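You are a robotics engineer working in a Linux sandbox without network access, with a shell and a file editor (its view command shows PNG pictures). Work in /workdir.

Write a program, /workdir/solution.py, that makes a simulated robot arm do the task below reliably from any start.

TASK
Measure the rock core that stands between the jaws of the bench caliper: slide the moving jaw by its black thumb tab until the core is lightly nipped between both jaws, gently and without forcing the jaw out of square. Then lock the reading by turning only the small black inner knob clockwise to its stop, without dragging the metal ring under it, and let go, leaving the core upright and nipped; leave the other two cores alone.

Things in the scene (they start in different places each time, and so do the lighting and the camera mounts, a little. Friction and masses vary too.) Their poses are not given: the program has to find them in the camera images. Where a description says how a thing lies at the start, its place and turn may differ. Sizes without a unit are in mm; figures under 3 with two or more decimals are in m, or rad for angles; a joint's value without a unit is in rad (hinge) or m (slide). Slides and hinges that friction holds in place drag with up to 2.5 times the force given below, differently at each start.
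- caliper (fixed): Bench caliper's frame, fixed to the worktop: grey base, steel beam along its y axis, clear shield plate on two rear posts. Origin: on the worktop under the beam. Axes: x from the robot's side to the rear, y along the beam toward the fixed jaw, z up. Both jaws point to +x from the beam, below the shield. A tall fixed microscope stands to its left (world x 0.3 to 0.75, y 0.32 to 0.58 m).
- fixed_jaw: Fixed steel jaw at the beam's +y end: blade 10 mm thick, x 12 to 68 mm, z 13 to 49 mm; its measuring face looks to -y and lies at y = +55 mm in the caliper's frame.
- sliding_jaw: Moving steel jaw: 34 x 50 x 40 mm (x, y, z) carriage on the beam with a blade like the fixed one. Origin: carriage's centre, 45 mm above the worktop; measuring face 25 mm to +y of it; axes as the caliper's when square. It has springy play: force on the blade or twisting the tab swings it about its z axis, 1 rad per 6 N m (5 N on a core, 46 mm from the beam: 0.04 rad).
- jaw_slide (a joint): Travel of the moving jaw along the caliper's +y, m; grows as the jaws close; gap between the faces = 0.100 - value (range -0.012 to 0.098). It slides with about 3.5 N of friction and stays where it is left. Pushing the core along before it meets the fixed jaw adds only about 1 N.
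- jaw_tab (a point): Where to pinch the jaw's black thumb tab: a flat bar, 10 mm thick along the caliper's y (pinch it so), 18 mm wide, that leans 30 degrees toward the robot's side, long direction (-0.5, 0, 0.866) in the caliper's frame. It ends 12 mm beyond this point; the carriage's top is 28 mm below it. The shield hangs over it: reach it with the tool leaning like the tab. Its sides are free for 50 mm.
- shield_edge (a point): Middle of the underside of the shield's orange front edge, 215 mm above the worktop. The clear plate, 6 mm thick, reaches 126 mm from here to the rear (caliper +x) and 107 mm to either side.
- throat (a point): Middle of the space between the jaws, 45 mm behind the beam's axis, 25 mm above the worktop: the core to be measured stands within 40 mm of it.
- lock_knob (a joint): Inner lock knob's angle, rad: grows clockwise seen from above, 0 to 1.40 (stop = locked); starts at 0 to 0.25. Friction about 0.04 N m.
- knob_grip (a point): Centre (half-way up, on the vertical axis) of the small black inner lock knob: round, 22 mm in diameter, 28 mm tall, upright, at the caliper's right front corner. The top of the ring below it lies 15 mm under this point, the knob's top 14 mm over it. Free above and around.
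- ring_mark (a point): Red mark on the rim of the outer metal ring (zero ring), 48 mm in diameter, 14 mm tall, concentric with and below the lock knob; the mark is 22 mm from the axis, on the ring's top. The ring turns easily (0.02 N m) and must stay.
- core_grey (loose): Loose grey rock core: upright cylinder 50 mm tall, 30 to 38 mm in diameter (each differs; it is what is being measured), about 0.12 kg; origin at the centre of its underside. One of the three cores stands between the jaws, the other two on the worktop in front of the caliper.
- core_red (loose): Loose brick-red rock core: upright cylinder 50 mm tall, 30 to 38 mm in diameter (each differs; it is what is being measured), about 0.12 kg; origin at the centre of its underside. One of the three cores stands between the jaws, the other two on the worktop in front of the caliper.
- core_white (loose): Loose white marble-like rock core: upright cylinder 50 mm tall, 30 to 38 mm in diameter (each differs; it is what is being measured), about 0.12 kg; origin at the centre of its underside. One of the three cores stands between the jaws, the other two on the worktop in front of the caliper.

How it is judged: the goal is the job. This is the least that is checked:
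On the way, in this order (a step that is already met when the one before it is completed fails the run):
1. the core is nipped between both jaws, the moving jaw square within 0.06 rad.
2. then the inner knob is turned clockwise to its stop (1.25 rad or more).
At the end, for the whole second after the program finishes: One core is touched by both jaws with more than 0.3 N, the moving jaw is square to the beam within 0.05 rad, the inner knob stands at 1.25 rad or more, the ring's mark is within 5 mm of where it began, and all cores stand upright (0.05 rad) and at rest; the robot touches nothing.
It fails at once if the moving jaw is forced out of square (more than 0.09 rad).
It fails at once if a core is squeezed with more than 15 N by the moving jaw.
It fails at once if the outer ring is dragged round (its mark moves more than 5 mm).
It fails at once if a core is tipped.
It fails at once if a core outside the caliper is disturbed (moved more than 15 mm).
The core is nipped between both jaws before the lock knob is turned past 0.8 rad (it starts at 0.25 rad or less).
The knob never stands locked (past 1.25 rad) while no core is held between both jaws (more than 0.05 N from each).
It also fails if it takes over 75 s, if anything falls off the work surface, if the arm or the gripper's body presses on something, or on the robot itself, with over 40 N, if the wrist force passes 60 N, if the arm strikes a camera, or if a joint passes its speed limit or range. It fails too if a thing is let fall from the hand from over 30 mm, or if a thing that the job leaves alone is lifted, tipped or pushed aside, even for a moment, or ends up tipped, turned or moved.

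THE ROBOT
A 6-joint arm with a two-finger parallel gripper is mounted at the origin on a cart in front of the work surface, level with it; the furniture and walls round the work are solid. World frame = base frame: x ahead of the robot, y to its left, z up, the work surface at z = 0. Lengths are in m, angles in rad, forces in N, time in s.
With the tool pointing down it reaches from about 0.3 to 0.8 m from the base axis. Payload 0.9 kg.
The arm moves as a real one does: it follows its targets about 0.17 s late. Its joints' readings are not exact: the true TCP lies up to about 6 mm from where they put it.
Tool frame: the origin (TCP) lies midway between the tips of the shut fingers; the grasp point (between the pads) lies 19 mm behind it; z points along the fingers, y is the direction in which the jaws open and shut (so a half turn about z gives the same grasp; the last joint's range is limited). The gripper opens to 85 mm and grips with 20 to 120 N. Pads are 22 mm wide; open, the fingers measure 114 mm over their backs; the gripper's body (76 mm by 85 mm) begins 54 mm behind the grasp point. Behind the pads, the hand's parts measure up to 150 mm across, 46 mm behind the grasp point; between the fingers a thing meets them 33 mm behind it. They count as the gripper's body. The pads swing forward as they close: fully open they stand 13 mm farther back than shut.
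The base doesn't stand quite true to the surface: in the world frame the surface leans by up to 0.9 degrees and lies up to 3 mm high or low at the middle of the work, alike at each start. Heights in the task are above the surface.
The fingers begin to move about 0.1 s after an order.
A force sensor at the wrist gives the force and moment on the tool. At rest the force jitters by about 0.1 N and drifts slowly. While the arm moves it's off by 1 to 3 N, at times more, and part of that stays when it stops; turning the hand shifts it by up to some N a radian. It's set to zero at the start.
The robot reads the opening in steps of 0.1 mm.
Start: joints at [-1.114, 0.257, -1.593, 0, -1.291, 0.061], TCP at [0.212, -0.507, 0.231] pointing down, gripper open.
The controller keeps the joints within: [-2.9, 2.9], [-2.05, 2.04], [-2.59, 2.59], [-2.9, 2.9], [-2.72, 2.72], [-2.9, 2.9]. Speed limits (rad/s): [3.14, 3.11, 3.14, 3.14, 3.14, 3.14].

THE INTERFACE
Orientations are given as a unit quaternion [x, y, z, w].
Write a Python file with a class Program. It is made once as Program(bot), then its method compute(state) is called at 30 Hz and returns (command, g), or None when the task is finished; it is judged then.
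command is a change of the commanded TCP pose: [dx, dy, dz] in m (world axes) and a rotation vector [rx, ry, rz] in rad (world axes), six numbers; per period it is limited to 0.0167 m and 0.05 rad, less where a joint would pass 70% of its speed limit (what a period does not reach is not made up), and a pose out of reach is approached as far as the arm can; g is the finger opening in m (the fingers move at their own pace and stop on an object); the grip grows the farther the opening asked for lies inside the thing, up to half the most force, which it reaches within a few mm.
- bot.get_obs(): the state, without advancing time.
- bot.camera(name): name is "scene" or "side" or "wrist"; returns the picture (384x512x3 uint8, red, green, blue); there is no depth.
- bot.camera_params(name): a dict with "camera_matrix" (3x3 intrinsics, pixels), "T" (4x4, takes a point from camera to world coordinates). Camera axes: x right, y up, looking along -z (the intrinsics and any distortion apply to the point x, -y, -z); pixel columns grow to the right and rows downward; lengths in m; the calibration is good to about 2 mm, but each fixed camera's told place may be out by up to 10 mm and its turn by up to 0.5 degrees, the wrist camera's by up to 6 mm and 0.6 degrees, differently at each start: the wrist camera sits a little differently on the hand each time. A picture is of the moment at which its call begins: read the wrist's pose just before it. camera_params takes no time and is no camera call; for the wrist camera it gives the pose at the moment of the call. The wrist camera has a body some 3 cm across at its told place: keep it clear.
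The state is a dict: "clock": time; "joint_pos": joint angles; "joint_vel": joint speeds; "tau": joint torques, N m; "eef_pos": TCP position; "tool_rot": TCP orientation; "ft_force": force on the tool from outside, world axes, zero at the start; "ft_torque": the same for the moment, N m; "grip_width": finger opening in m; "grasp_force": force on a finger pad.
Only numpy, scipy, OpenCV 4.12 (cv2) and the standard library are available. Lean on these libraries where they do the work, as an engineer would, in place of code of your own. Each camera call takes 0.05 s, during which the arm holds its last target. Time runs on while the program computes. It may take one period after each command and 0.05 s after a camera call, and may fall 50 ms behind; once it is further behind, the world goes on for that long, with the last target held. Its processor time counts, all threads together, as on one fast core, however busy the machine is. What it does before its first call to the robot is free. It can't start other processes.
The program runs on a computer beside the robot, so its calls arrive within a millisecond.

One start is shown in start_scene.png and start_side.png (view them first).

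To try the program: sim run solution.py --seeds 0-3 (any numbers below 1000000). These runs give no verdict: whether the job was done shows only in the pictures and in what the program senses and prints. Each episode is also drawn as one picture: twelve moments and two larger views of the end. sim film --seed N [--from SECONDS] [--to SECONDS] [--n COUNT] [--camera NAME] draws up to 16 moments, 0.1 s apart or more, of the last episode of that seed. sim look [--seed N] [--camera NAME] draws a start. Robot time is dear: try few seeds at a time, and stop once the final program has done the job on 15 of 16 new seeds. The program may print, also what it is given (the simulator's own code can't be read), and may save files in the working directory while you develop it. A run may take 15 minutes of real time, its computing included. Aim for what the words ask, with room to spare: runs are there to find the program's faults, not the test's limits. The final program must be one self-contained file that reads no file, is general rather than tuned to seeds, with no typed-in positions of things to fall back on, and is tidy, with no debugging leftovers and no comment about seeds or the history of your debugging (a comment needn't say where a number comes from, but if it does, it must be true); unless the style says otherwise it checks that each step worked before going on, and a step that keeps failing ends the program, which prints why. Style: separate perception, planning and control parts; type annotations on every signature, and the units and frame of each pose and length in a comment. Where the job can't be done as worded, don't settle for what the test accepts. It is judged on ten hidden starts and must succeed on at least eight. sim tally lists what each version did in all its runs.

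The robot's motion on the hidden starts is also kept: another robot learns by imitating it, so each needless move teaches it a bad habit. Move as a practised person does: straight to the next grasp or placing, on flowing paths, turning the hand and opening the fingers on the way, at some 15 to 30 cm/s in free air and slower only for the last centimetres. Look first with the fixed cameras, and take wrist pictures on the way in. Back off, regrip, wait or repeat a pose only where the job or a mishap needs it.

View /workdir/start_scene.png

View /workdir/start_side.png

```bash
cd /workdir; ls -la; sim --help; sim run --help; sim look --help; sim film --help; nproc; python3 -V; python3 -c "import matplotlib, PIL"
```

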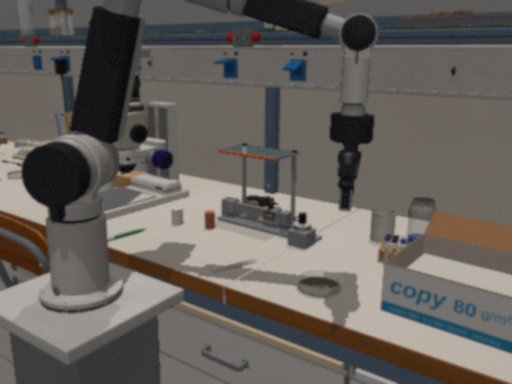

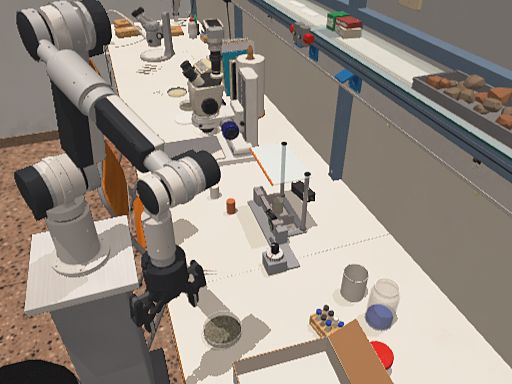

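```text
total 576
drwxr-xr-x  3 agent agent   4096 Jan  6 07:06 .
drwxr-xr-x 23 root  root    4096 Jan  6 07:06 ..
drwxr-xr-x  2 agent agent   4096 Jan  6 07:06 pics
-rw-r--r--  1 agent agent 285033 Jan  1  1970 start_scene.png
-rw-r--r--  1 agent agent 286827 Jan  1  1970 start_side.png
usage: sim [-h] {run,look,film,tally} ...

positional arguments:
  {run,look,film,tally}

options:
  -h, --help            show this help message and exit
usage: sim run [-h] [--seeds SEEDS] [--film] program

positional arguments:
  program

options:
  -h, --help     show this help message and exit
  --seeds SEEDS
  --film
usage: sim look [-h] [--seed SEED] [--camera CAMERA]

options:
  -h, --help       show this help message and exit
  --seed SEED
  --camera CAMERA
usage: sim film [-h] [--seed SEED] [--from START] [--to STOP] [--n N]
                [--camera CAMERA]

options:
  -h, --help       show this help message and exit
  --seed SEED
  --from START
  --to STOP
  --n N
  --camera CAMERA
4
Python 3.13.15
Traceback (most recent call last):
  File "<string>", line 1, in <module>
    import matplotlib, PIL
ModuleNotFoundError: No module named 'matplotlib'
```

```bash
cd /workdir; mkdir -p data; cat > cap.py <<'E'
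import numpy as np, cv2, pickle, time, os
class Program:
    def __init__(s, bot):
        s.bot=bot
    def compute(s, st):
        d={'st':st}
        for n in ('scene','side','wrist'):
            d[n+'_p']=s.bot.camera_params(n); d[n]=s.bot.camera(n)
        k=len(os.listdir('/workdir/data'))
        pickle.dump(d,open(f'/workdir/data/s{k}.pkl','wb'))
        np.set_printoptions(precision=4,suppress=True)
        print(k)
        if k==0:
            print(st)
            for n in ('scene','side','wrist'): print(n,d[n+'_p'])
        return None
E
sim run cap.py --seeds 0-0; ls data pics; sim tally
```

```text
seed 0: ran (1.45 s)
  peaks (forces smoothed over 0.04 s; joint_speed as a share of its limit): {'wrist_N': 0.03, 'joint_speed': 0.0}
  printed:
    0
    {'clock': 0.0, 'joint_pos': array([-1.1144,  0.2577, -1.594 ,  0.0001, -1.2911,  0.0606]), 'joint_vel': array([ 0.0006, -0.0002, -0.0008, -0.0001,  0.    , -0.    ]), 'tau': array([  0.1845, -20.6697,  12.8264,  -0.6052,  -0.0341,   0.0207]), 'eef_pos': array([ 0.2119, -0.5072,  0.2307]), 'tool_rot': array([ 0.8323, -0.5543, -0.0005, -0.0003]), 'ft_force': array([0., 0., 0.]), 'ft_torque': array([-0.    , -0.0004,  0.0003]), 'grasp_force': 0.0, 'grip_width': 0.085344}
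    scene {'camera_matrix': array([[503.8405,   0.    , 252.926 ],
           [  0.    , 503.8405, 182.694 ],
           [  0.    ,   0.    ,   1.    ]]), 'T': array([[ 0.5802,  0.2184, -0.7847, -0.6074],
           [-0.8139,  0.1187, -0.5687, -0.9059],
           [-0.031 ,  0.9686,  0.2466,  0.5037],
           [ 0.    ,  0.    ,  0.    ,  1.    ]])}
    side {'camera_matrix': array([[427.4917,   0.    , 256.6541],
           [  0.    , 427.4917, 190.0422],
           [  0.    ,   0.    ,   1.    ]]), 'T': array([[ 0.9364,  0.2293, -0.2657,  0.1944],
           [-0.3502,  0.5599, -0.7509, -1.0464],
           [-0.0234,  0.7962,  0.6046,  0.932 ],
           [ 0.    ,  0.    ,  0.    ,  1.    ]])}
    wrist {'camera_matrix': array([[334.3976,   0.    , 256.5952],
           [  0.    , 334.3976, 188.4427],
           [  0.    ,   0.    ,   1.    ]]), 'T': array([[-0.9225,  0.3709,  0.1071,  0.2349],
           [-0.386 , -0.8857, -0.258 , -0.5747],
           [-0.0009, -0.2793,  0.9602,  0.374 ],
           [ 0.    ,  0.    ,  0.    ,  1.    ]])}
1 run
data:
s0.pkl

pics:
version 1, cap.py: 1 runs, on seeds 0; peak wrist force 0 N, highest fall 0 mm
The program as it stands hasn't run.
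```

```bash
cd /workdir; sim run cap.py --seeds 1-5 | grep seed; sim look --seed 1; sim look --seed 1 --camera wrist; ls pics; cat > v.py <<'E'
import pickle,cv2,numpy as np
np.set_printoptions(precision=3,suppress=True)
def proj(p,P):
    T=p['T'];c=(np.atleast_2d(P)-T[:3,3])@T[:3,:3]*[1,-1,-1]
    u=c@p['camera_matrix'].T; return u[:,:2]/u[:,2:]
for n in ('scene','side'):
    ims=[]
    for k in range(6):
        d=pickle.load(open(f'data/s{k}.pkl','rb'))
        print(n,d[n+'_p']['T'][:3,3],d[n+'_p'].keys())
        u=proj(d[n+'_p'],[0.55,-0.03,0.08])[0].astype(int)
        im=d[n][max(u[1]-85,0):u[1]+85,u[0]-90:u[0]+90,::-1]
        ims.append(cv2.resize(im,(630,595),interpolation=cv2.INTER_CUBIC))
    cv2.imwrite(f'{n}.png',np.vstack([np.hstack(ims[:3]),np.hstack(ims[3:])]))
E
python3 v.py
```

View /workdir/scene.png

View /workdir/side.png

```text
seed 1: ran (1.45 s)
seed 2: ran (1.45 s)
seed 3: ran (1.45 s)
seed 4: ran (1.45 s)
seed 5: ran (1.45 s)
picture: /workdir/pics/look_1.png
picture: /workdir/pics/look_2.png
look_1.png
look_2.png
scene [-0.607 -0.906  0.504] dict_keys(['camera_matrix', 'T'])
scene [-0.59  -0.886  0.502] dict_keys(['camera_matrix', 'T'])
scene [-0.613 -0.903  0.508] dict_keys(['camera_matrix', 'T'])
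scene [-0.602 -0.89   0.513] dict_keys(['camera_matrix', 'T'])
scene [-0.596 -0.881  0.528] dict_keys(['camera_matrix', 'T'])
scene [-0.599 -0.876  0.503] dict_keys(['camera_matrix', 'T'])
side [ 0.194 -1.046  0.932] dict_keys(['camera_matrix', 'T'])
side [ 0.212 -1.042  0.956] dict_keys(['camera_matrix', 'T'])
side [ 0.218 -1.044  0.951] dict_keys(['camera_matrix', 'T'])
side [ 0.194 -1.045  0.949] dict_keys(['camera_matrix', 'T'])
side [ 0.201 -1.042  0.956] dict_keys(['camera_matrix', 'T'])
side [ 0.221 -1.052  0.944] dict_keys(['camera_matrix', 'T'])
```

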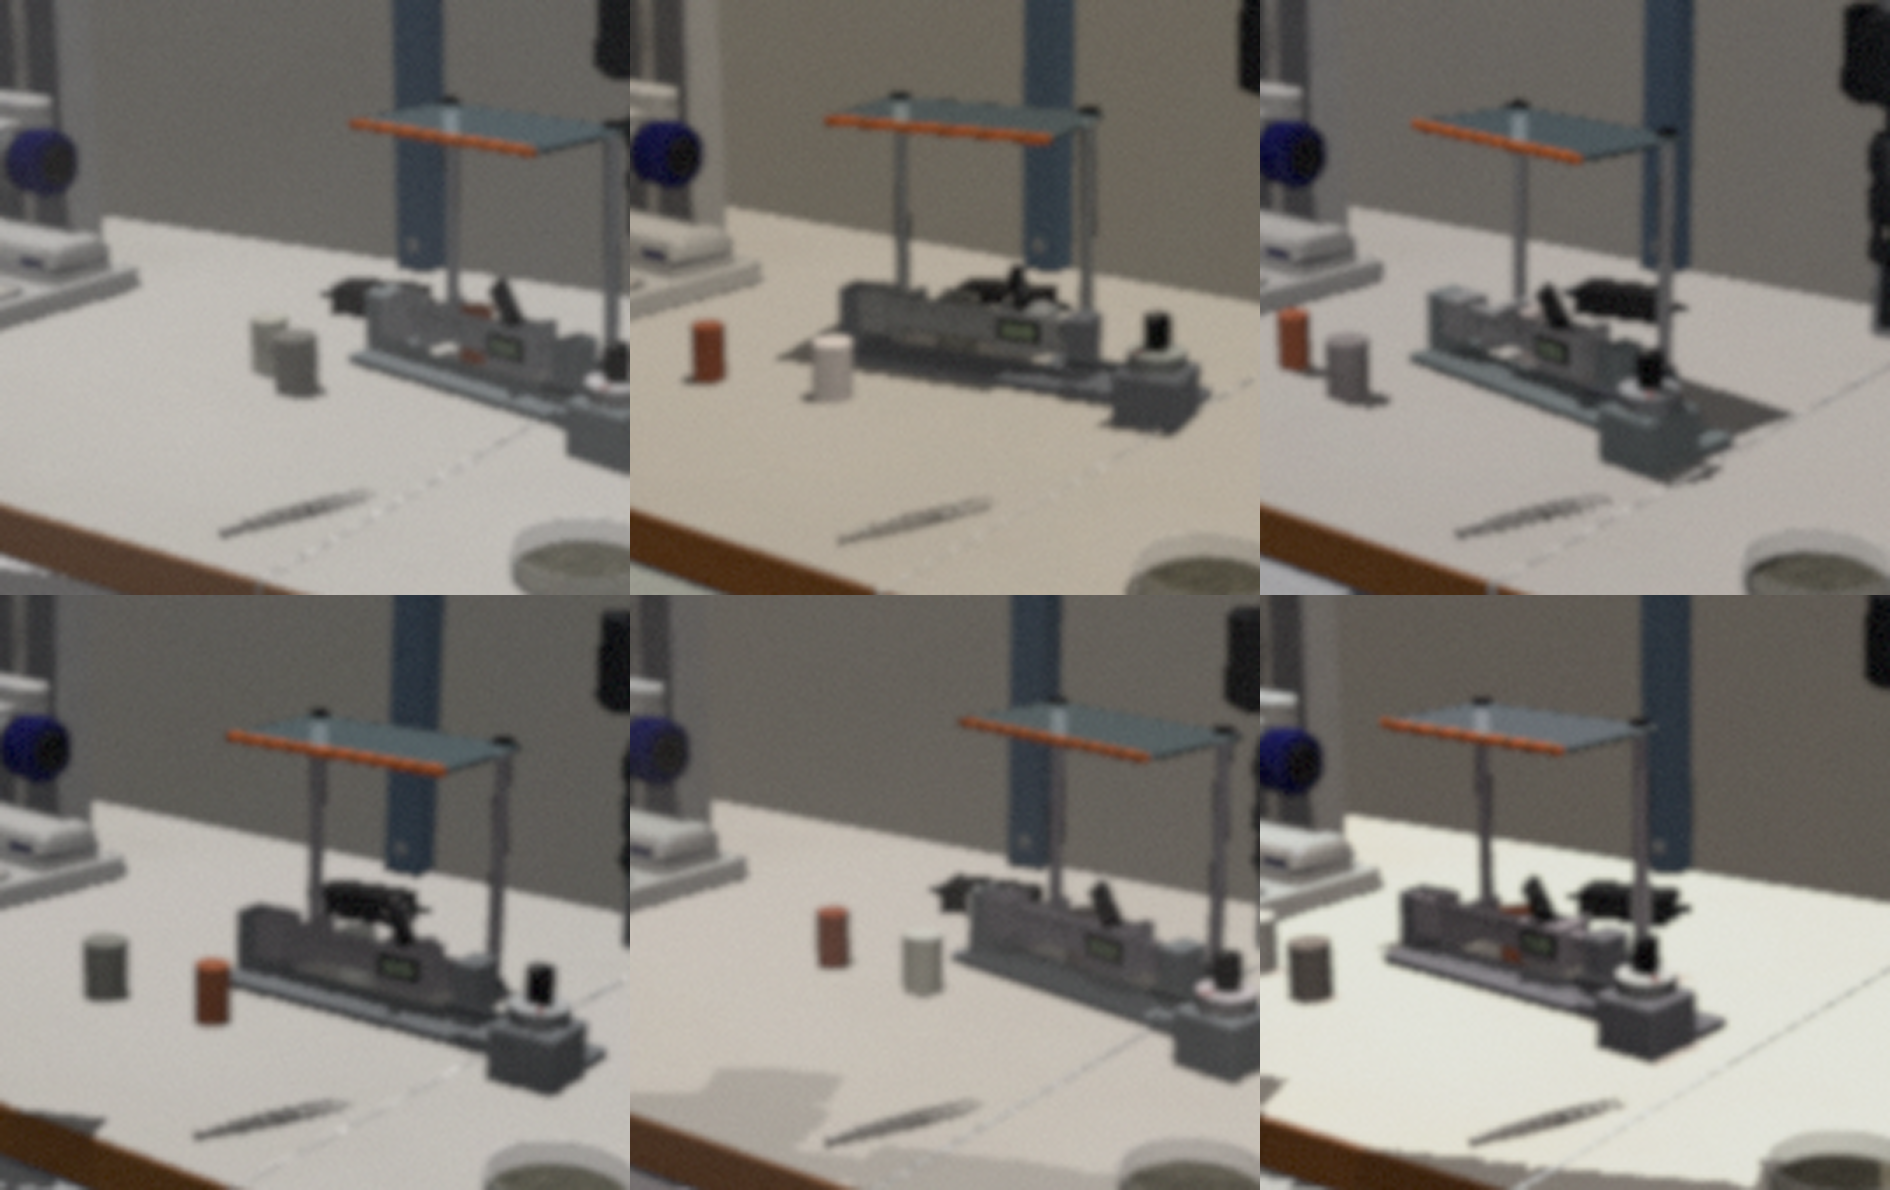

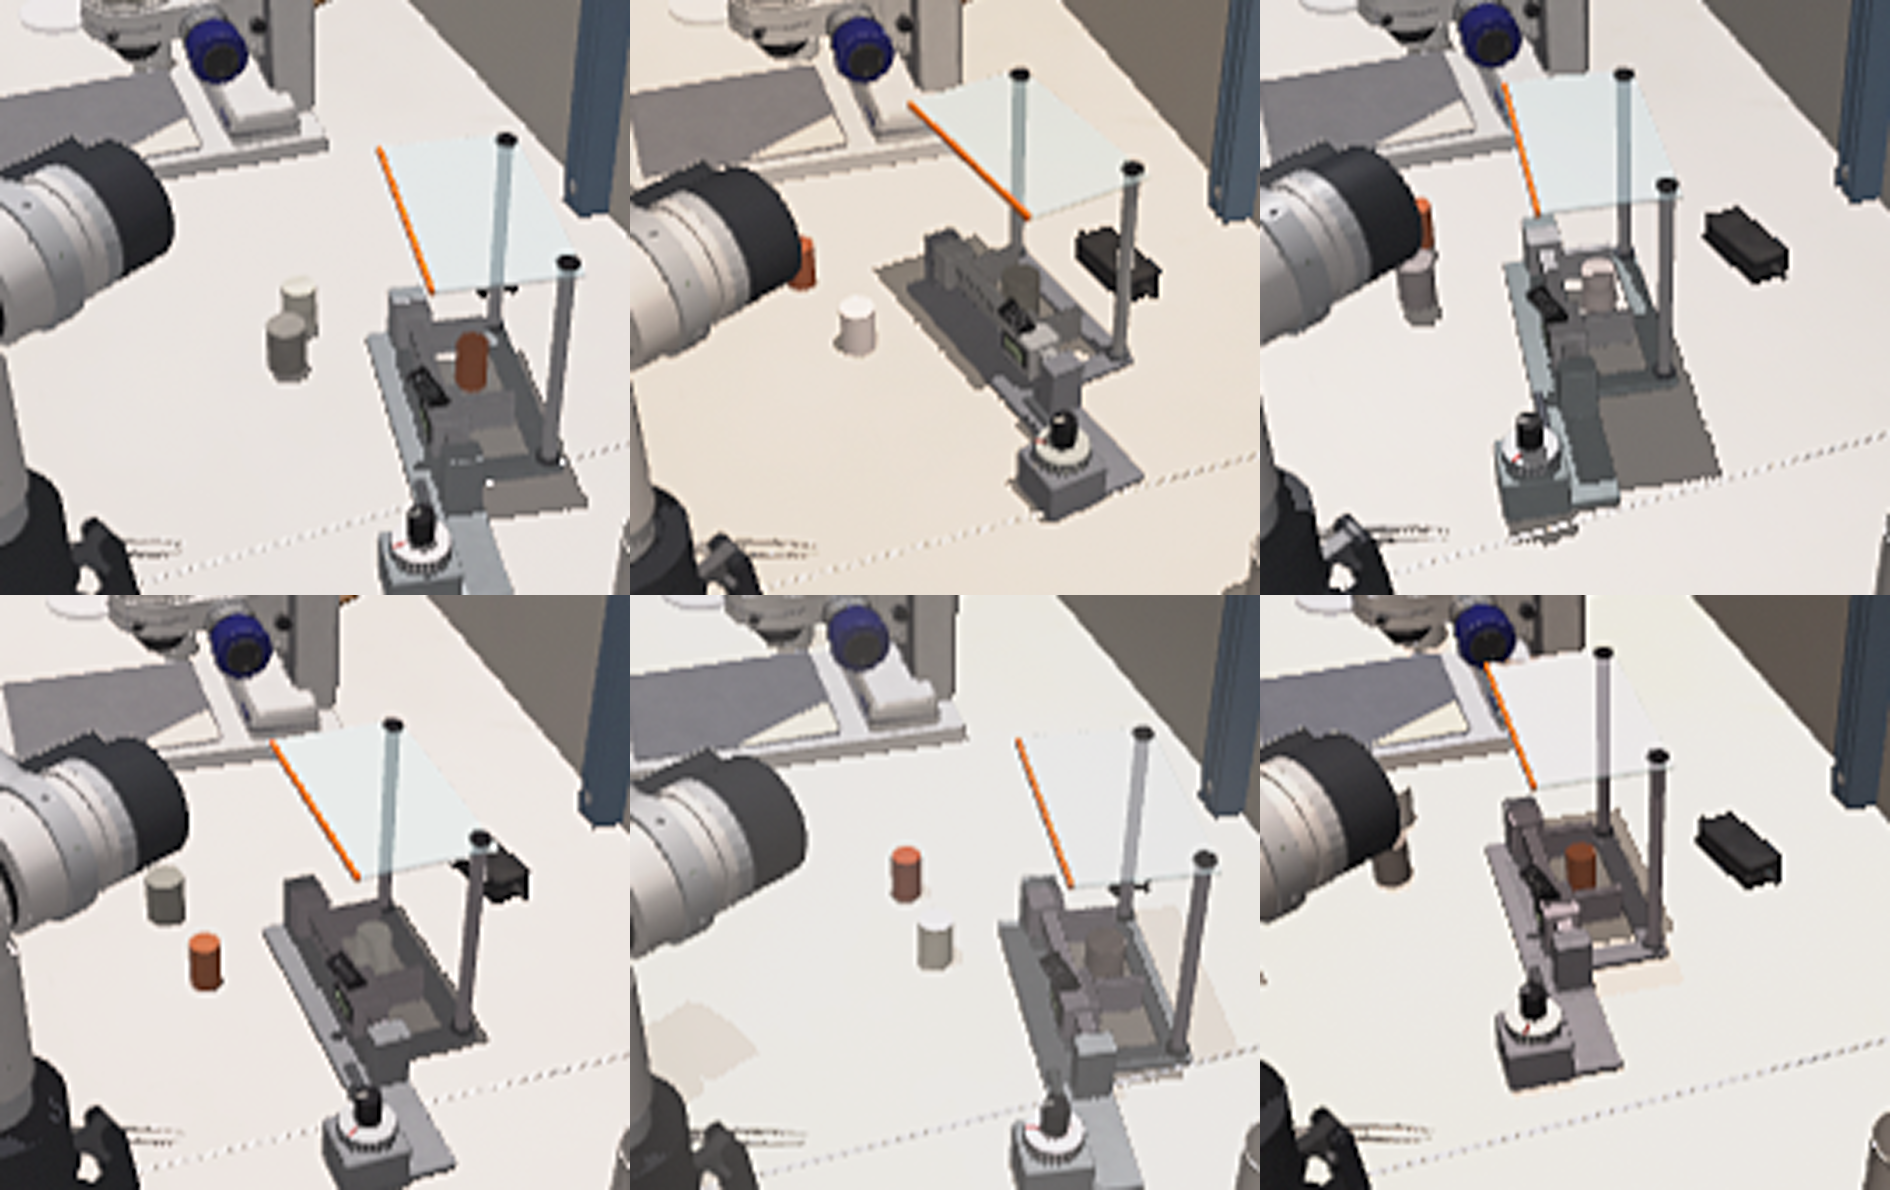

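```bash
cd /workdir; cat > co.py <<'E'
import pickle,cv2,numpy as np
from scipy.optimize import least_squares
np.set_printoptions(precision=4,suppress=True)
def proj(p,P):
    T=p['T'];c=(np.atleast_2d(P)-T[:3,3])@T[:3,:3]*[1,-1,-1]
    u=c@p['camera_matrix'].T; return u[:,:2]/u[:,2:]
def onz(p,uv,z):
    T=p['T'];d=np.c_[uv,np.ones(len(uv))]@np.linalg.inv(p['camera_matrix']).T*[1,-1,-1]@T[:3,:3].T
    return T[:3,3]+d*((z-T[2,3])/d[:,2])[:,None]
def edges(im,p):
    h=cv2.cvtColor(im,cv2.COLOR_RGB2HSV)
    m=((h[...,0]>=5)&(h[...,0]<=20)&(h[...,1]>120)&(h[...,2]>70)).astype(np.uint8)
    n,l,s,c=cv2.connectedComponentsWithStats(m)
    out=[]
    for i in range(1,n):
        if s[i,4]<15: continue
        uv=np.argwhere(l==i)[:,::-1].astype(float)
        mu=uv.mean(0);_,sv,V=np.linalg.svd(uv-mu,full_matrices=False);t=(uv-mu)@V[0]
        e=mu+np.outer([t.min(),t.max()],V[0]);P=onz(p,e,0.219)
        L=np.linalg.norm(P[0]-P[1])
        if 0.15<L<0.28 and sv[1]/len(uv)**.5<2: out.append((e,P,L,np.median(h[l==i],0)))
    return out
if __name__=='__main__':
  for k in range(6):
    d=pickle.load(open(f'data/s{k}.pkl','rb'))
    for n in ('scene','side'):
        for e,P,L,h in edges(d[n],d[n+'_p']):
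            v=P[1]-P[0];v*=np.sign(v[1])
            print(k,n,P.mean(0),round(L,3),round(np.arctan2(-v[0],v[1]),3),h)
E
python3 co.py
```

View /workdir/pics/look_2.png

```text
0 scene [ 0.6148 -0.1151  0.219 ] 0.207 -0.195 [ 10. 142. 126.]
0 side [0.8555 0.9383 0.219 ] 0.19 -0.315 [ 13. 136. 111.]
0 side [ 0.5972 -0.1152  0.219 ] 0.209 -0.19 [ 13.  218.5 245. ]
0 side [ 0.1782 -0.1628  0.219 ] 0.184 -0.059 [ 13. 215. 172.]
1 scene [-2.8419 -4.1873  0.219 ] 0.234 0.013 [ 14. 128.  82.]
1 scene [0.7583 1.1108 0.219 ] 0.229 -0.607 [ 18. 126.  97.]
1 scene [0.5743 0.0031 0.219 ] 0.208 0.189 [ 10. 151. 122.]
1 side [0.8582 0.9069 0.219 ] 0.175 -0.326 [ 13.  148.  131.5]
1 side [0.6799 0.7881 0.219 ] 0.177 -0.245 [ 17. 133. 162.]
1 side [ 0.5775 -0.007   0.219 ] 0.21 0.179 [ 11. 221. 221.]
1 side [ 0.2136 -0.5553  0.219 ] 0.192 -0.003 [ 13. 175. 131.]
2 scene [0.5084 0.0278 0.219 ] 0.21 -0.167 [ 10. 151. 129.]
2 side [0.8724 0.9815 0.219 ] 0.192 -0.31 [ 14. 141. 107.]
2 side [0.5201 0.0328 0.219 ] 0.214 -0.159 [ 13. 211. 244.]
2 side [ 0.2192 -0.5277  0.219 ] 0.167 0.004 [ 14. 192. 166.]
3 scene [ 0.5007 -0.0746  0.219 ] 0.203 0.067 [ 10.  153.5 118.5]
3 side [0.8567 0.8988 0.219 ] 0.179 -0.333 [ 13.  137.5 110. ]
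3 side [ 0.527  -0.0763  0.219 ] 0.212 0.037 [ 12. 215. 243.]
3 side [ 0.1874 -0.1696  0.219 ] 0.185 -0.059 [ 13. 214. 176.]
4 scene [ 0.5915 -0.1045  0.219 ] 0.197 -0.133 [ 10.  143.5 112.5]
4 scene [-0.1279 -0.7628  0.219 ] 0.159 0.03 [ 13. 170.  80.]
4 side [0.6035 1.4908 0.219 ] 0.19 0.108 [ 15. 130. 185.]
4 side [0.854  0.9365 0.219 ] 0.181 -0.323 [ 13. 131. 117.]
4 side [0.1376 0.9011 0.219 ] 0.254 0.137 [ 11.  147.5 128. ]
4 side [0.1942 0.5475 0.219 ] 0.2 0.046 [ 11. 171. 173.]
4 side [ 0.6058 -0.106   0.219 ] 0.208 -0.162 [ 12. 185. 235.]
4 side [ 0.206  -0.5447  0.219 ] 0.172 0.003 [ 13. 173. 174.]
5 scene [0.4921 0.0396 0.219 ] 0.196 -0.056 [ 10. 147. 120.]
5 scene [-0.142  -0.7434  0.219 ] 0.176 0.024 [ 13.  170.   95.5]
5 side [0.8613 0.975  0.219 ] 0.191 -0.311 [ 13. 150. 107.]
5 side [0.2004 0.5459 0.219 ] 0.19 0.056 [ 13.  219.  172.5]
5 side [0.5194 0.0675 0.219 ] 0.221 -0.082 [ 12. 221. 237.]
5 side [ 0.2108 -0.5365  0.219 ] 0.185 0.003 [ 13. 194. 172.]
```

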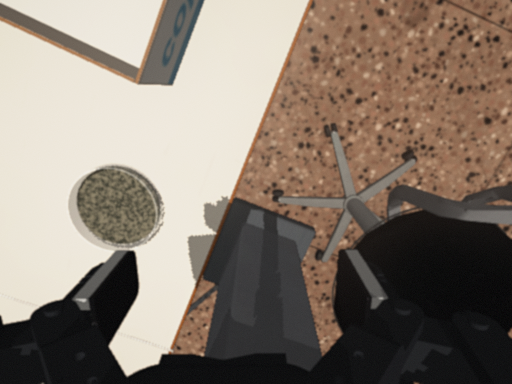

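```bash
cd /workdir; cat > t.py <<'E'
from co import *
def ray(p,uv):
    T=p['T'];d=np.r_[uv,1]@np.linalg.inv(p['camera_matrix']).T*[1,-1,-1]@T[:3,:3].T;return T[:3,3],d/np.linalg.norm(d)
def tri(k,a,b):
    d=pickle.load(open(f'data/s{k}.pkl','rb'));A=np.zeros((3,3));B=np.zeros(3)
    for n,x in (('scene',a),('side',b)):
        u=proj(d[n+'_p'],[0.55,-0.03,0.08])[0].astype(int)
        uv=(np.array([x[0]%630,x[1]%595])+.5)/3.5-.5+[u[0]-90,max(u[1]-85,0)]
        o,r=ray(d[n+'_p'],uv);M=np.eye(3)-np.outer(r,r);A+=M;B+=M@o
    return np.linalg.solve(A,B)
for k,F in {2:[((1414,124),(1505,86)),((1581,159),(1537,214)),((1651,353),(1529,420)),((1546,288),(1540,290)),((1519,104),(1623,75)),((1666,131),(1667,185))],
 1:[((827,120),(910,104)),((1052,140),(1029,217)),((1157,315),(1063,419)),((1018,268),(1010,303)),((899,96),(1019,75)),((1089,111),(1133,169))],
 3:[((228,736),(273,742)),((446,772),(358,879)),((540,967),(368,1096)),((396,905),(339,957)),((319,713),(392,725)),((504,742),(479,839))]}.items():
    P=np.array([tri(k,*f) for f in F]);y=P[0]-P[1];y[2]=0;y/=np.linalg.norm(y);R=np.c_[np.cross(y,[0,0,1]),y,[0,0,1]]
    o=P[:2].mean(0);print(o);o[2]-=.219;print((P-o)@R)
E
python3 t.py
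```

```text
[0.5214 0.0383 0.2155]
[[ 0.      0.1075  0.2183]
 [-0.     -0.1075  0.2197]
 [-0.027  -0.2138  0.0869]
 [ 0.0049 -0.06    0.1003]
 [ 0.112   0.0931  0.225 ]
 [ 0.114  -0.0939  0.2253]]
[0.5803 0.003  0.2147]
[[ 0.      0.1065  0.2181]
 [-0.     -0.1065  0.2199]
 [-0.0308 -0.2138  0.0915]
 [ 0.0002 -0.077   0.1066]
 [ 0.1118  0.0949  0.222 ]
 [ 0.1133 -0.0938  0.2233]]
[ 0.5329 -0.0552  0.2074]
[[ 0.      0.1092  0.2171]
 [ 0.     -0.1092  0.2209]
 [-0.029  -0.2193  0.0922]
 [ 0.0026 -0.0669  0.1026]
 [ 0.1099  0.0933  0.2239]
 [ 0.1118 -0.0962  0.2259]]
```

```bash
cd /workdir; mkdir -p d2; cat > cap2.py <<'E'
import numpy as np, cv2, pickle, os
from scipy.spatial.transform import Rotation as Ro
def onz(p,uv,z):
    T=p['T'];d=np.c_[uv,np.ones(len(uv))]@np.linalg.inv(p['camera_matrix']).T*[1,-1,-1]@T[:3,:3].T
    return T[:3,3]+d*((z-T[2,3])/d[:,2])[:,None]
def edge(im,p):
    h=cv2.cvtColor(im,cv2.COLOR_RGB2HSV)
    m=((h[...,0]>=5)&(h[...,0]<=20)&(h[...,1]>120)&(h[...,2]>70)).astype(np.uint8)
    n,l,s,c=cv2.connectedComponentsWithStats(m)
    for i in range(1,n):
        if s[i,4]<15: continue
        uv=np.argwhere(l==i)[:,::-1].astype(float)
        mu=uv.mean(0);_,sv,V=np.linalg.svd(uv-mu,full_matrices=False);t=(uv-mu)@V[0]
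        e=mu+np.outer([t.min(),t.max()],V[0]);P=onz(p,e,0.219)
        L=np.linalg.norm(P[0]-P[1]);m=P.mean(0)
        if 0.18<L<0.25 and .4<m[0]<.75 and abs(m[1])<.3:
            v=P[1]-P[0];v*=np.sign(v[1]);return m*[1,1,0],np.arctan2(-v[0],v[1])
class Program:
    def __init__(s, bot):
        s.bot=bot;s.g=s.run();s.log=[];s.pics=[];s.w=0.085
    def compute(s,st):
        s.st=st;s.log.append(st);return next(s.g,None)
    def snap(s):
        st=s.bot.get_obs();p=s.bot.camera_params('wrist');s.pics.append((st,p,s.bot.camera('wrist')))
    def go(s,p,R,T):
        n=int(T*30);dp=p-s.p;dr=(R*s.R.inv()).as_rotvec();u=np.linspace(0,1,n+1);u=np.diff(u*u*(3-2*u))
        for a in u: yield np.r_[dp*a,dr*a],s.w
        s.p,s.R=p,R
        for i in range(12): yield np.zeros(6),s.w
        s.snap();print(s.st['joint_pos'].round(2),(s.st['eef_pos']-p).round(4),s.st['ft_force'].round(1))
    def run(s):
        s.p=s.st['eef_pos'];s.R=Ro.from_quat(s.st['tool_rot'])
        fx={n:(s.bot.camera_params(n),s.bot.camera(n)) for n in ('scene','side')}
        o,a=edge(fx['side'][1],fx['side'][0]);C=Ro.from_euler('z',a);s.snap()
        D=Ro.from_euler('x',np.pi)
        def P(x,y,z,lean,yaw=0): return o+C.apply([x,y,z]),C*Ro.from_euler('z',yaw)*Ro.from_euler('y',-np.radians(lean))*D
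        yield from s.go(*P(-.12,-.25,.24,5,-.4),1.8)
        yield from s.go(*P(-.03,-.215,.15,0,-.7),1.2)
        yield from s.go(*P(-.11,-.16,.19,15),1.2)
        s.w=0.04
        yield from s.go(*P(-.10,-.065,.17,25),1.2)
        s.w=0.03
        yield from s.go(*P(-.06,-.065,.15,30),1.)
        s.w=0.0
        yield from s.go(*P(-.04,-.065,.135,40),1.5)
        k=len(os.listdir('/workdir/d2'))
        pickle.dump(dict(fx=fx,log=s.log,pics=s.pics,o=o,a=a),open(f'/workdir/d2/s{k}.pkl','wb'))
E
sim run cap2.py --seeds 0-0;sim run cap2.py --seeds 3-3; cat > v2.py <<'E'
import pickle,cv2,numpy as np,sys
d=pickle.load(open(sys.argv[1],'rb'))
ims=[cv2.resize(p[2][...,::-1],None,fx=1.3,fy=1.3) for p in d['pics'][1:7]]
cv2.imwrite(sys.argv[2],np.vstack([np.hstack(ims[:3]),np.hstack(ims[3:])]))
E
python3 v2.py d2/s0.pkl a.png;python3 v2.py d2/s1.pkl b.png
```

View /workdir/a.png

View /workdir/b.png

```text
seed 0: ran (12.05 s)
  peaks (forces smoothed over 0.04 s; joint_speed as a share of its limit): {'wrist_N': 0.62, 'joint_speed': 0.28}
  printed:
    [-0.6   0.18 -1.66  0.   -1.21 -0.01] [-0.0003 -0.0005  0.0006] [-1.9 -0.1 -0.5]
    [-0.49  0.48 -1.49 -0.   -1.18  0.4 ] [ 0.0002 -0.0008  0.0012] [-1.5  0.4 -0.2]
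    [-0.48  0.06 -1.92  0.1  -0.9  -0.34] [0.0007 0.0001 0.0001] [-2.8 -0.7 -0.6]
    [-0.28 -0.05 -2.13  0.06 -0.62 -0.13] [ 0.0001 -0.0006  0.0005] [-2.3 -0.6 -1.1]
    [-0.27  0.04 -2.12  0.09 -0.45 -0.15] [ 0.0001 -0.0003  0.0007] [-2.3 -0.7 -1.4]
    [-0.28  0.07 -2.2   0.33 -0.19 -0.39] [ 0.0002 -0.0003  0.0006] [-1.8 -0.6 -1.5]
seed 0 drawn, picture: /workdir/pics/film_7_0.png
1 run
seed 3: ran (12.05 s)
  peaks (forces smoothed over 0.04 s; joint_speed as a share of its limit): {'wrist_N': 0.64, 'joint_speed': 0.33}
  printed:
    [-0.62  0.15 -1.7   0.02 -1.21 -0.27] [-0.0004 -0.0005  0.0007] [-0.6  0.  -0.4]
    [-0.47  0.4  -1.59  0.   -1.15  0.19] [ 0.0001 -0.0004  0.001 ] [-0.3  0.3 -0.3]
    [-0.54 -0.   -1.98  0.17 -0.94 -0.66] [ 0.0007 -0.0001  0.0002] [-0.1 -0.  -0.5]
    [-0.37 -0.17 -2.23  0.26 -0.7  -0.58] [ 0.0001 -0.0006  0.0005] [-0.5 -0.3 -0.6]
    [-0.36 -0.08 -2.22  0.38 -0.55 -0.67] [ 0.0001 -0.0003  0.0007] [-0.7  0.2 -0.7]
    [-0.42 -0.05 -2.27  0.84 -0.39 -1.16] [ 0.0003 -0.0002  0.0007] [-0.9 -0.1 -0.5]
seed 3 drawn, picture: /workdir/pics/film_8_3.png
1 run
```

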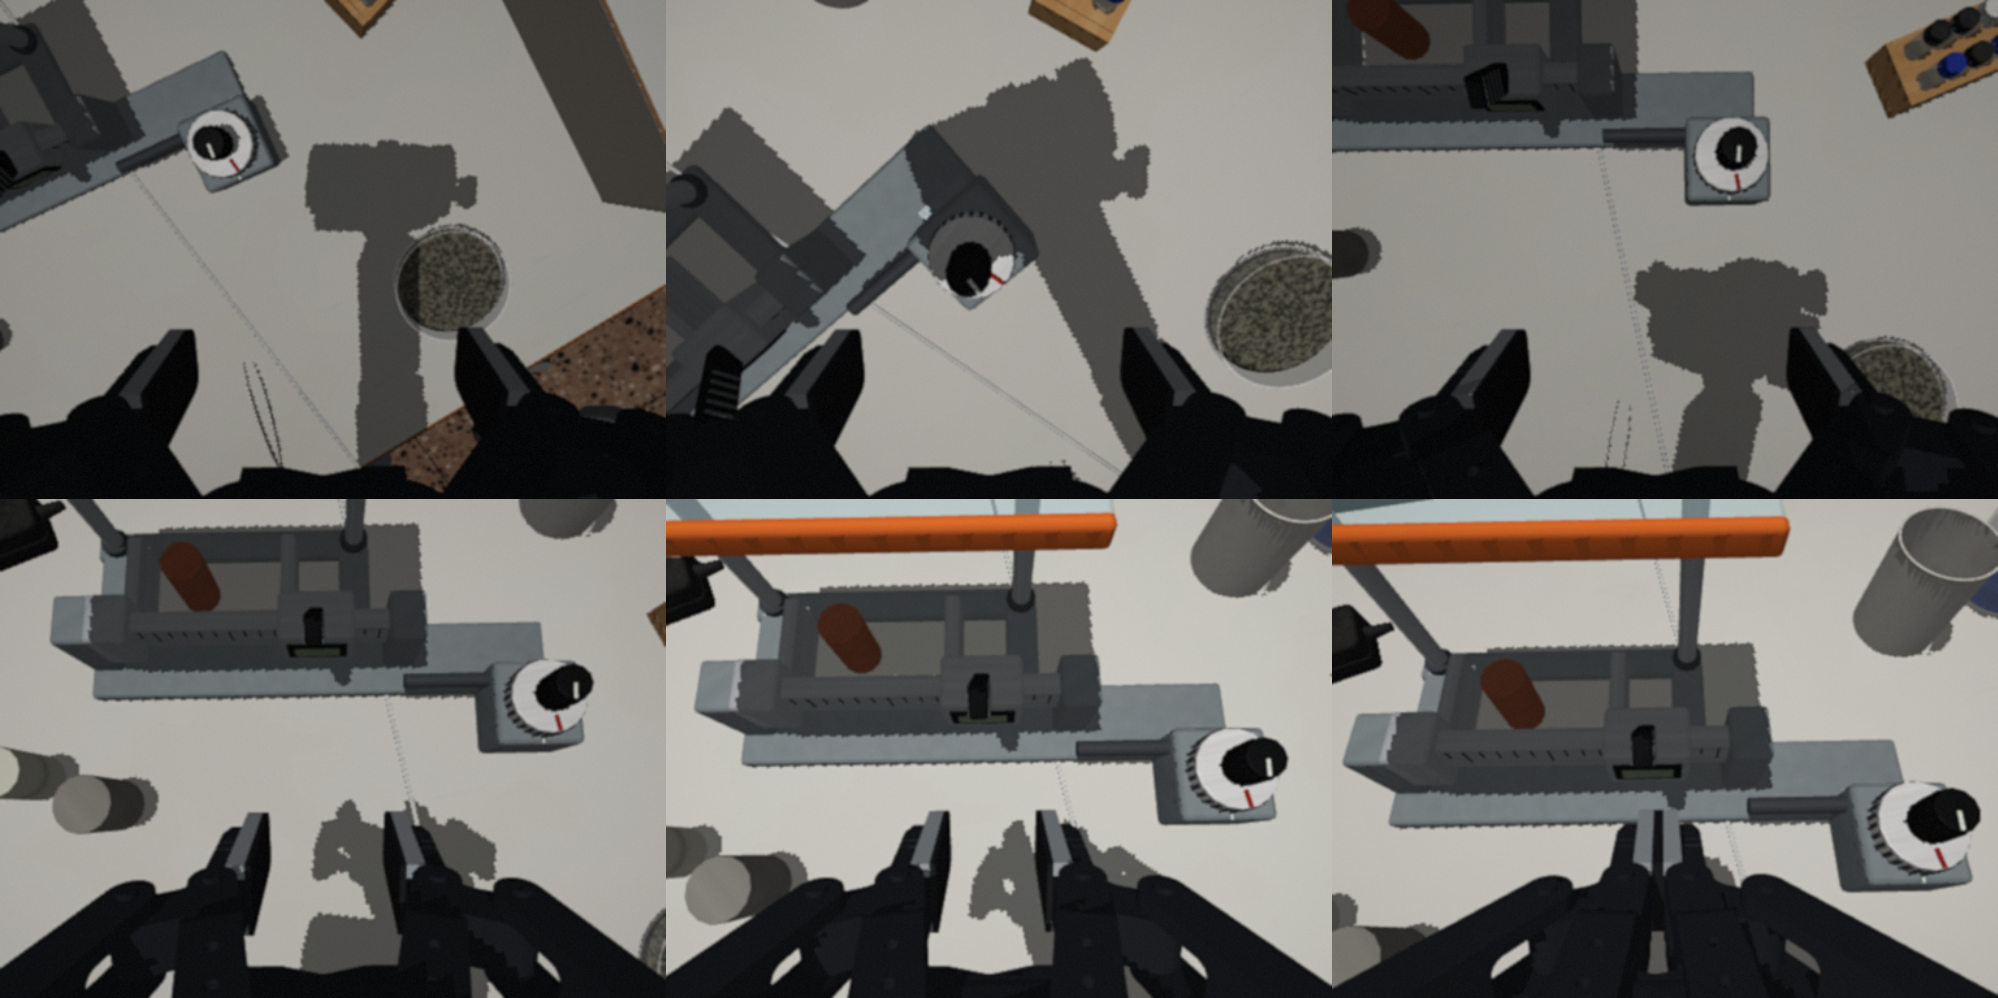

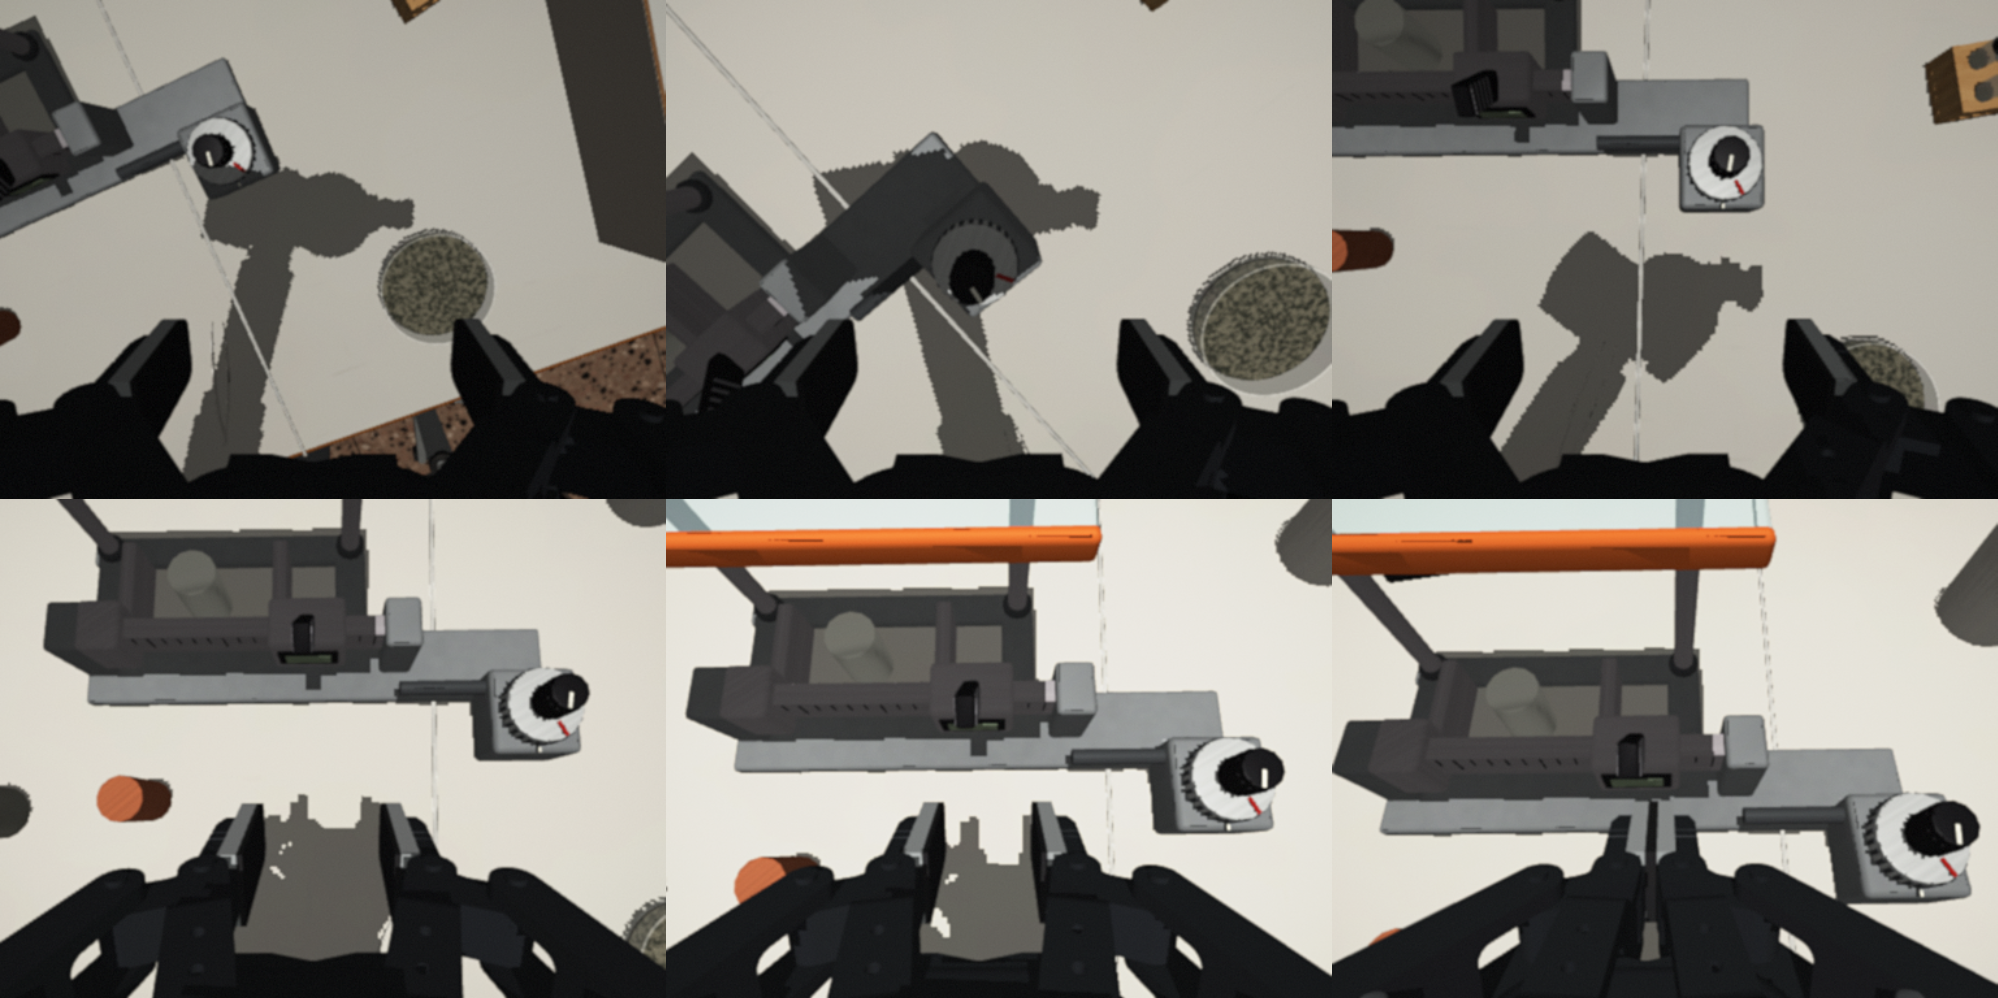

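```bash
cd /workdir; cat > kin.py <<'E'
import pickle,numpy as np
from scipy.spatial.transform import Rotation as Ro
from scipy.optimize import least_squares
np.set_printoptions(precision=4,suppress=True,linewidth=160)
def fk(q,p):
    R=Ro.from_euler('z',q[:,0]);x=R.apply([p[0],p[1],p[2]])
    R=R*Ro.from_euler('y',q[:,1]);x=x+R.apply([p[3],0,p[4]])
    R=R*Ro.from_euler('y',-q[:,2]);x=x+R.apply([p[5],0,p[6]])
    R=R*Ro.from_euler('z',p[11]*q[:,3]);x=x+R.apply([0,p[7],0])
    R=R*Ro.from_euler('y',-q[:,4]);x=x+R.apply([p[8],0,p[9]])
    R=R*Ro.from_euler('z',q[:,5]+np.pi);x=x+R.apply([p[10],0,0])
    return x,R
if __name__=='__main__':
  L=[]
  for k in (0,1):
    d=pickle.load(open(f'd2/s{k}.pkl','rb'));L+=d['log']
    for st,p,im in d['pics'][::3]:
        R=Ro.from_quat(st['tool_rot']);print(R.inv().apply(p['T'][:3,3]-st['eef_pos']),(R.inv()*Ro.from_matrix(p['T'][:3,:3])).as_euler('xyz',degrees=True),p['camera_matrix'].ravel()[[0,2,5]],st['grip_width'])
  q=np.array([s['joint_pos'] for s in L]);X=np.array([s['eef_pos'] for s in L]);Q=Ro.from_quat([s['tool_rot'] for s in L])
  for sg in (1,-1):
    r=least_squares(lambda p:np.r_[(fk(q,np.r_[p,sg])[0]-X).ravel(),p*1e-4],np.array([0,0,.28,0,.42,0,.46,0,0,.33,0]))
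    print(r.x,np.abs(r.fun).max(),(fk(q,np.r_[r.x,sg])[1]*Q.inv()).magnitude().max())
E
python3 kin.py
```

View /workdir/pics/film_8_3.png

```text
[ 0.071   0.0049 -0.1433] [163.8441  -0.0505  89.9678] [334.3976 256.5952 188.4427] 0.085344
[ 0.071   0.0048 -0.1433] [163.8432  -0.0506  89.9675] [334.3976 256.5952 188.4427] 0.085008
[ 0.071   0.0049 -0.1433] [163.8434  -0.0504  89.9678] [334.3976 256.5952 188.4427] 0.0
[ 0.071   0.0048 -0.1433] [163.8434  -0.0503  89.9675] [334.3976 256.5952 188.4427] 0.085344
[ 0.071   0.0049 -0.1433] [163.8435  -0.0506  89.9679] [334.3976 256.5952 188.4427] 0.085008
[ 0.071   0.0049 -0.1433] [163.8434  -0.0504  89.9677] [334.3976 256.5952 188.4427] 0.0
[ 0.      0.0126  0.2706  0.      0.4097 -0.      0.4628 -0.0459  0.      0.3079  0.    ] 4.627599906707162e-05 2.57775668568421e-10
[-0.0909  0.1189  0.0033 -0.0659  0.3307 -0.1958  0.4788 -0.1466 -0.0284  0.1678  0.075 ] 0.04111930150207194 1.6770598593460695
```

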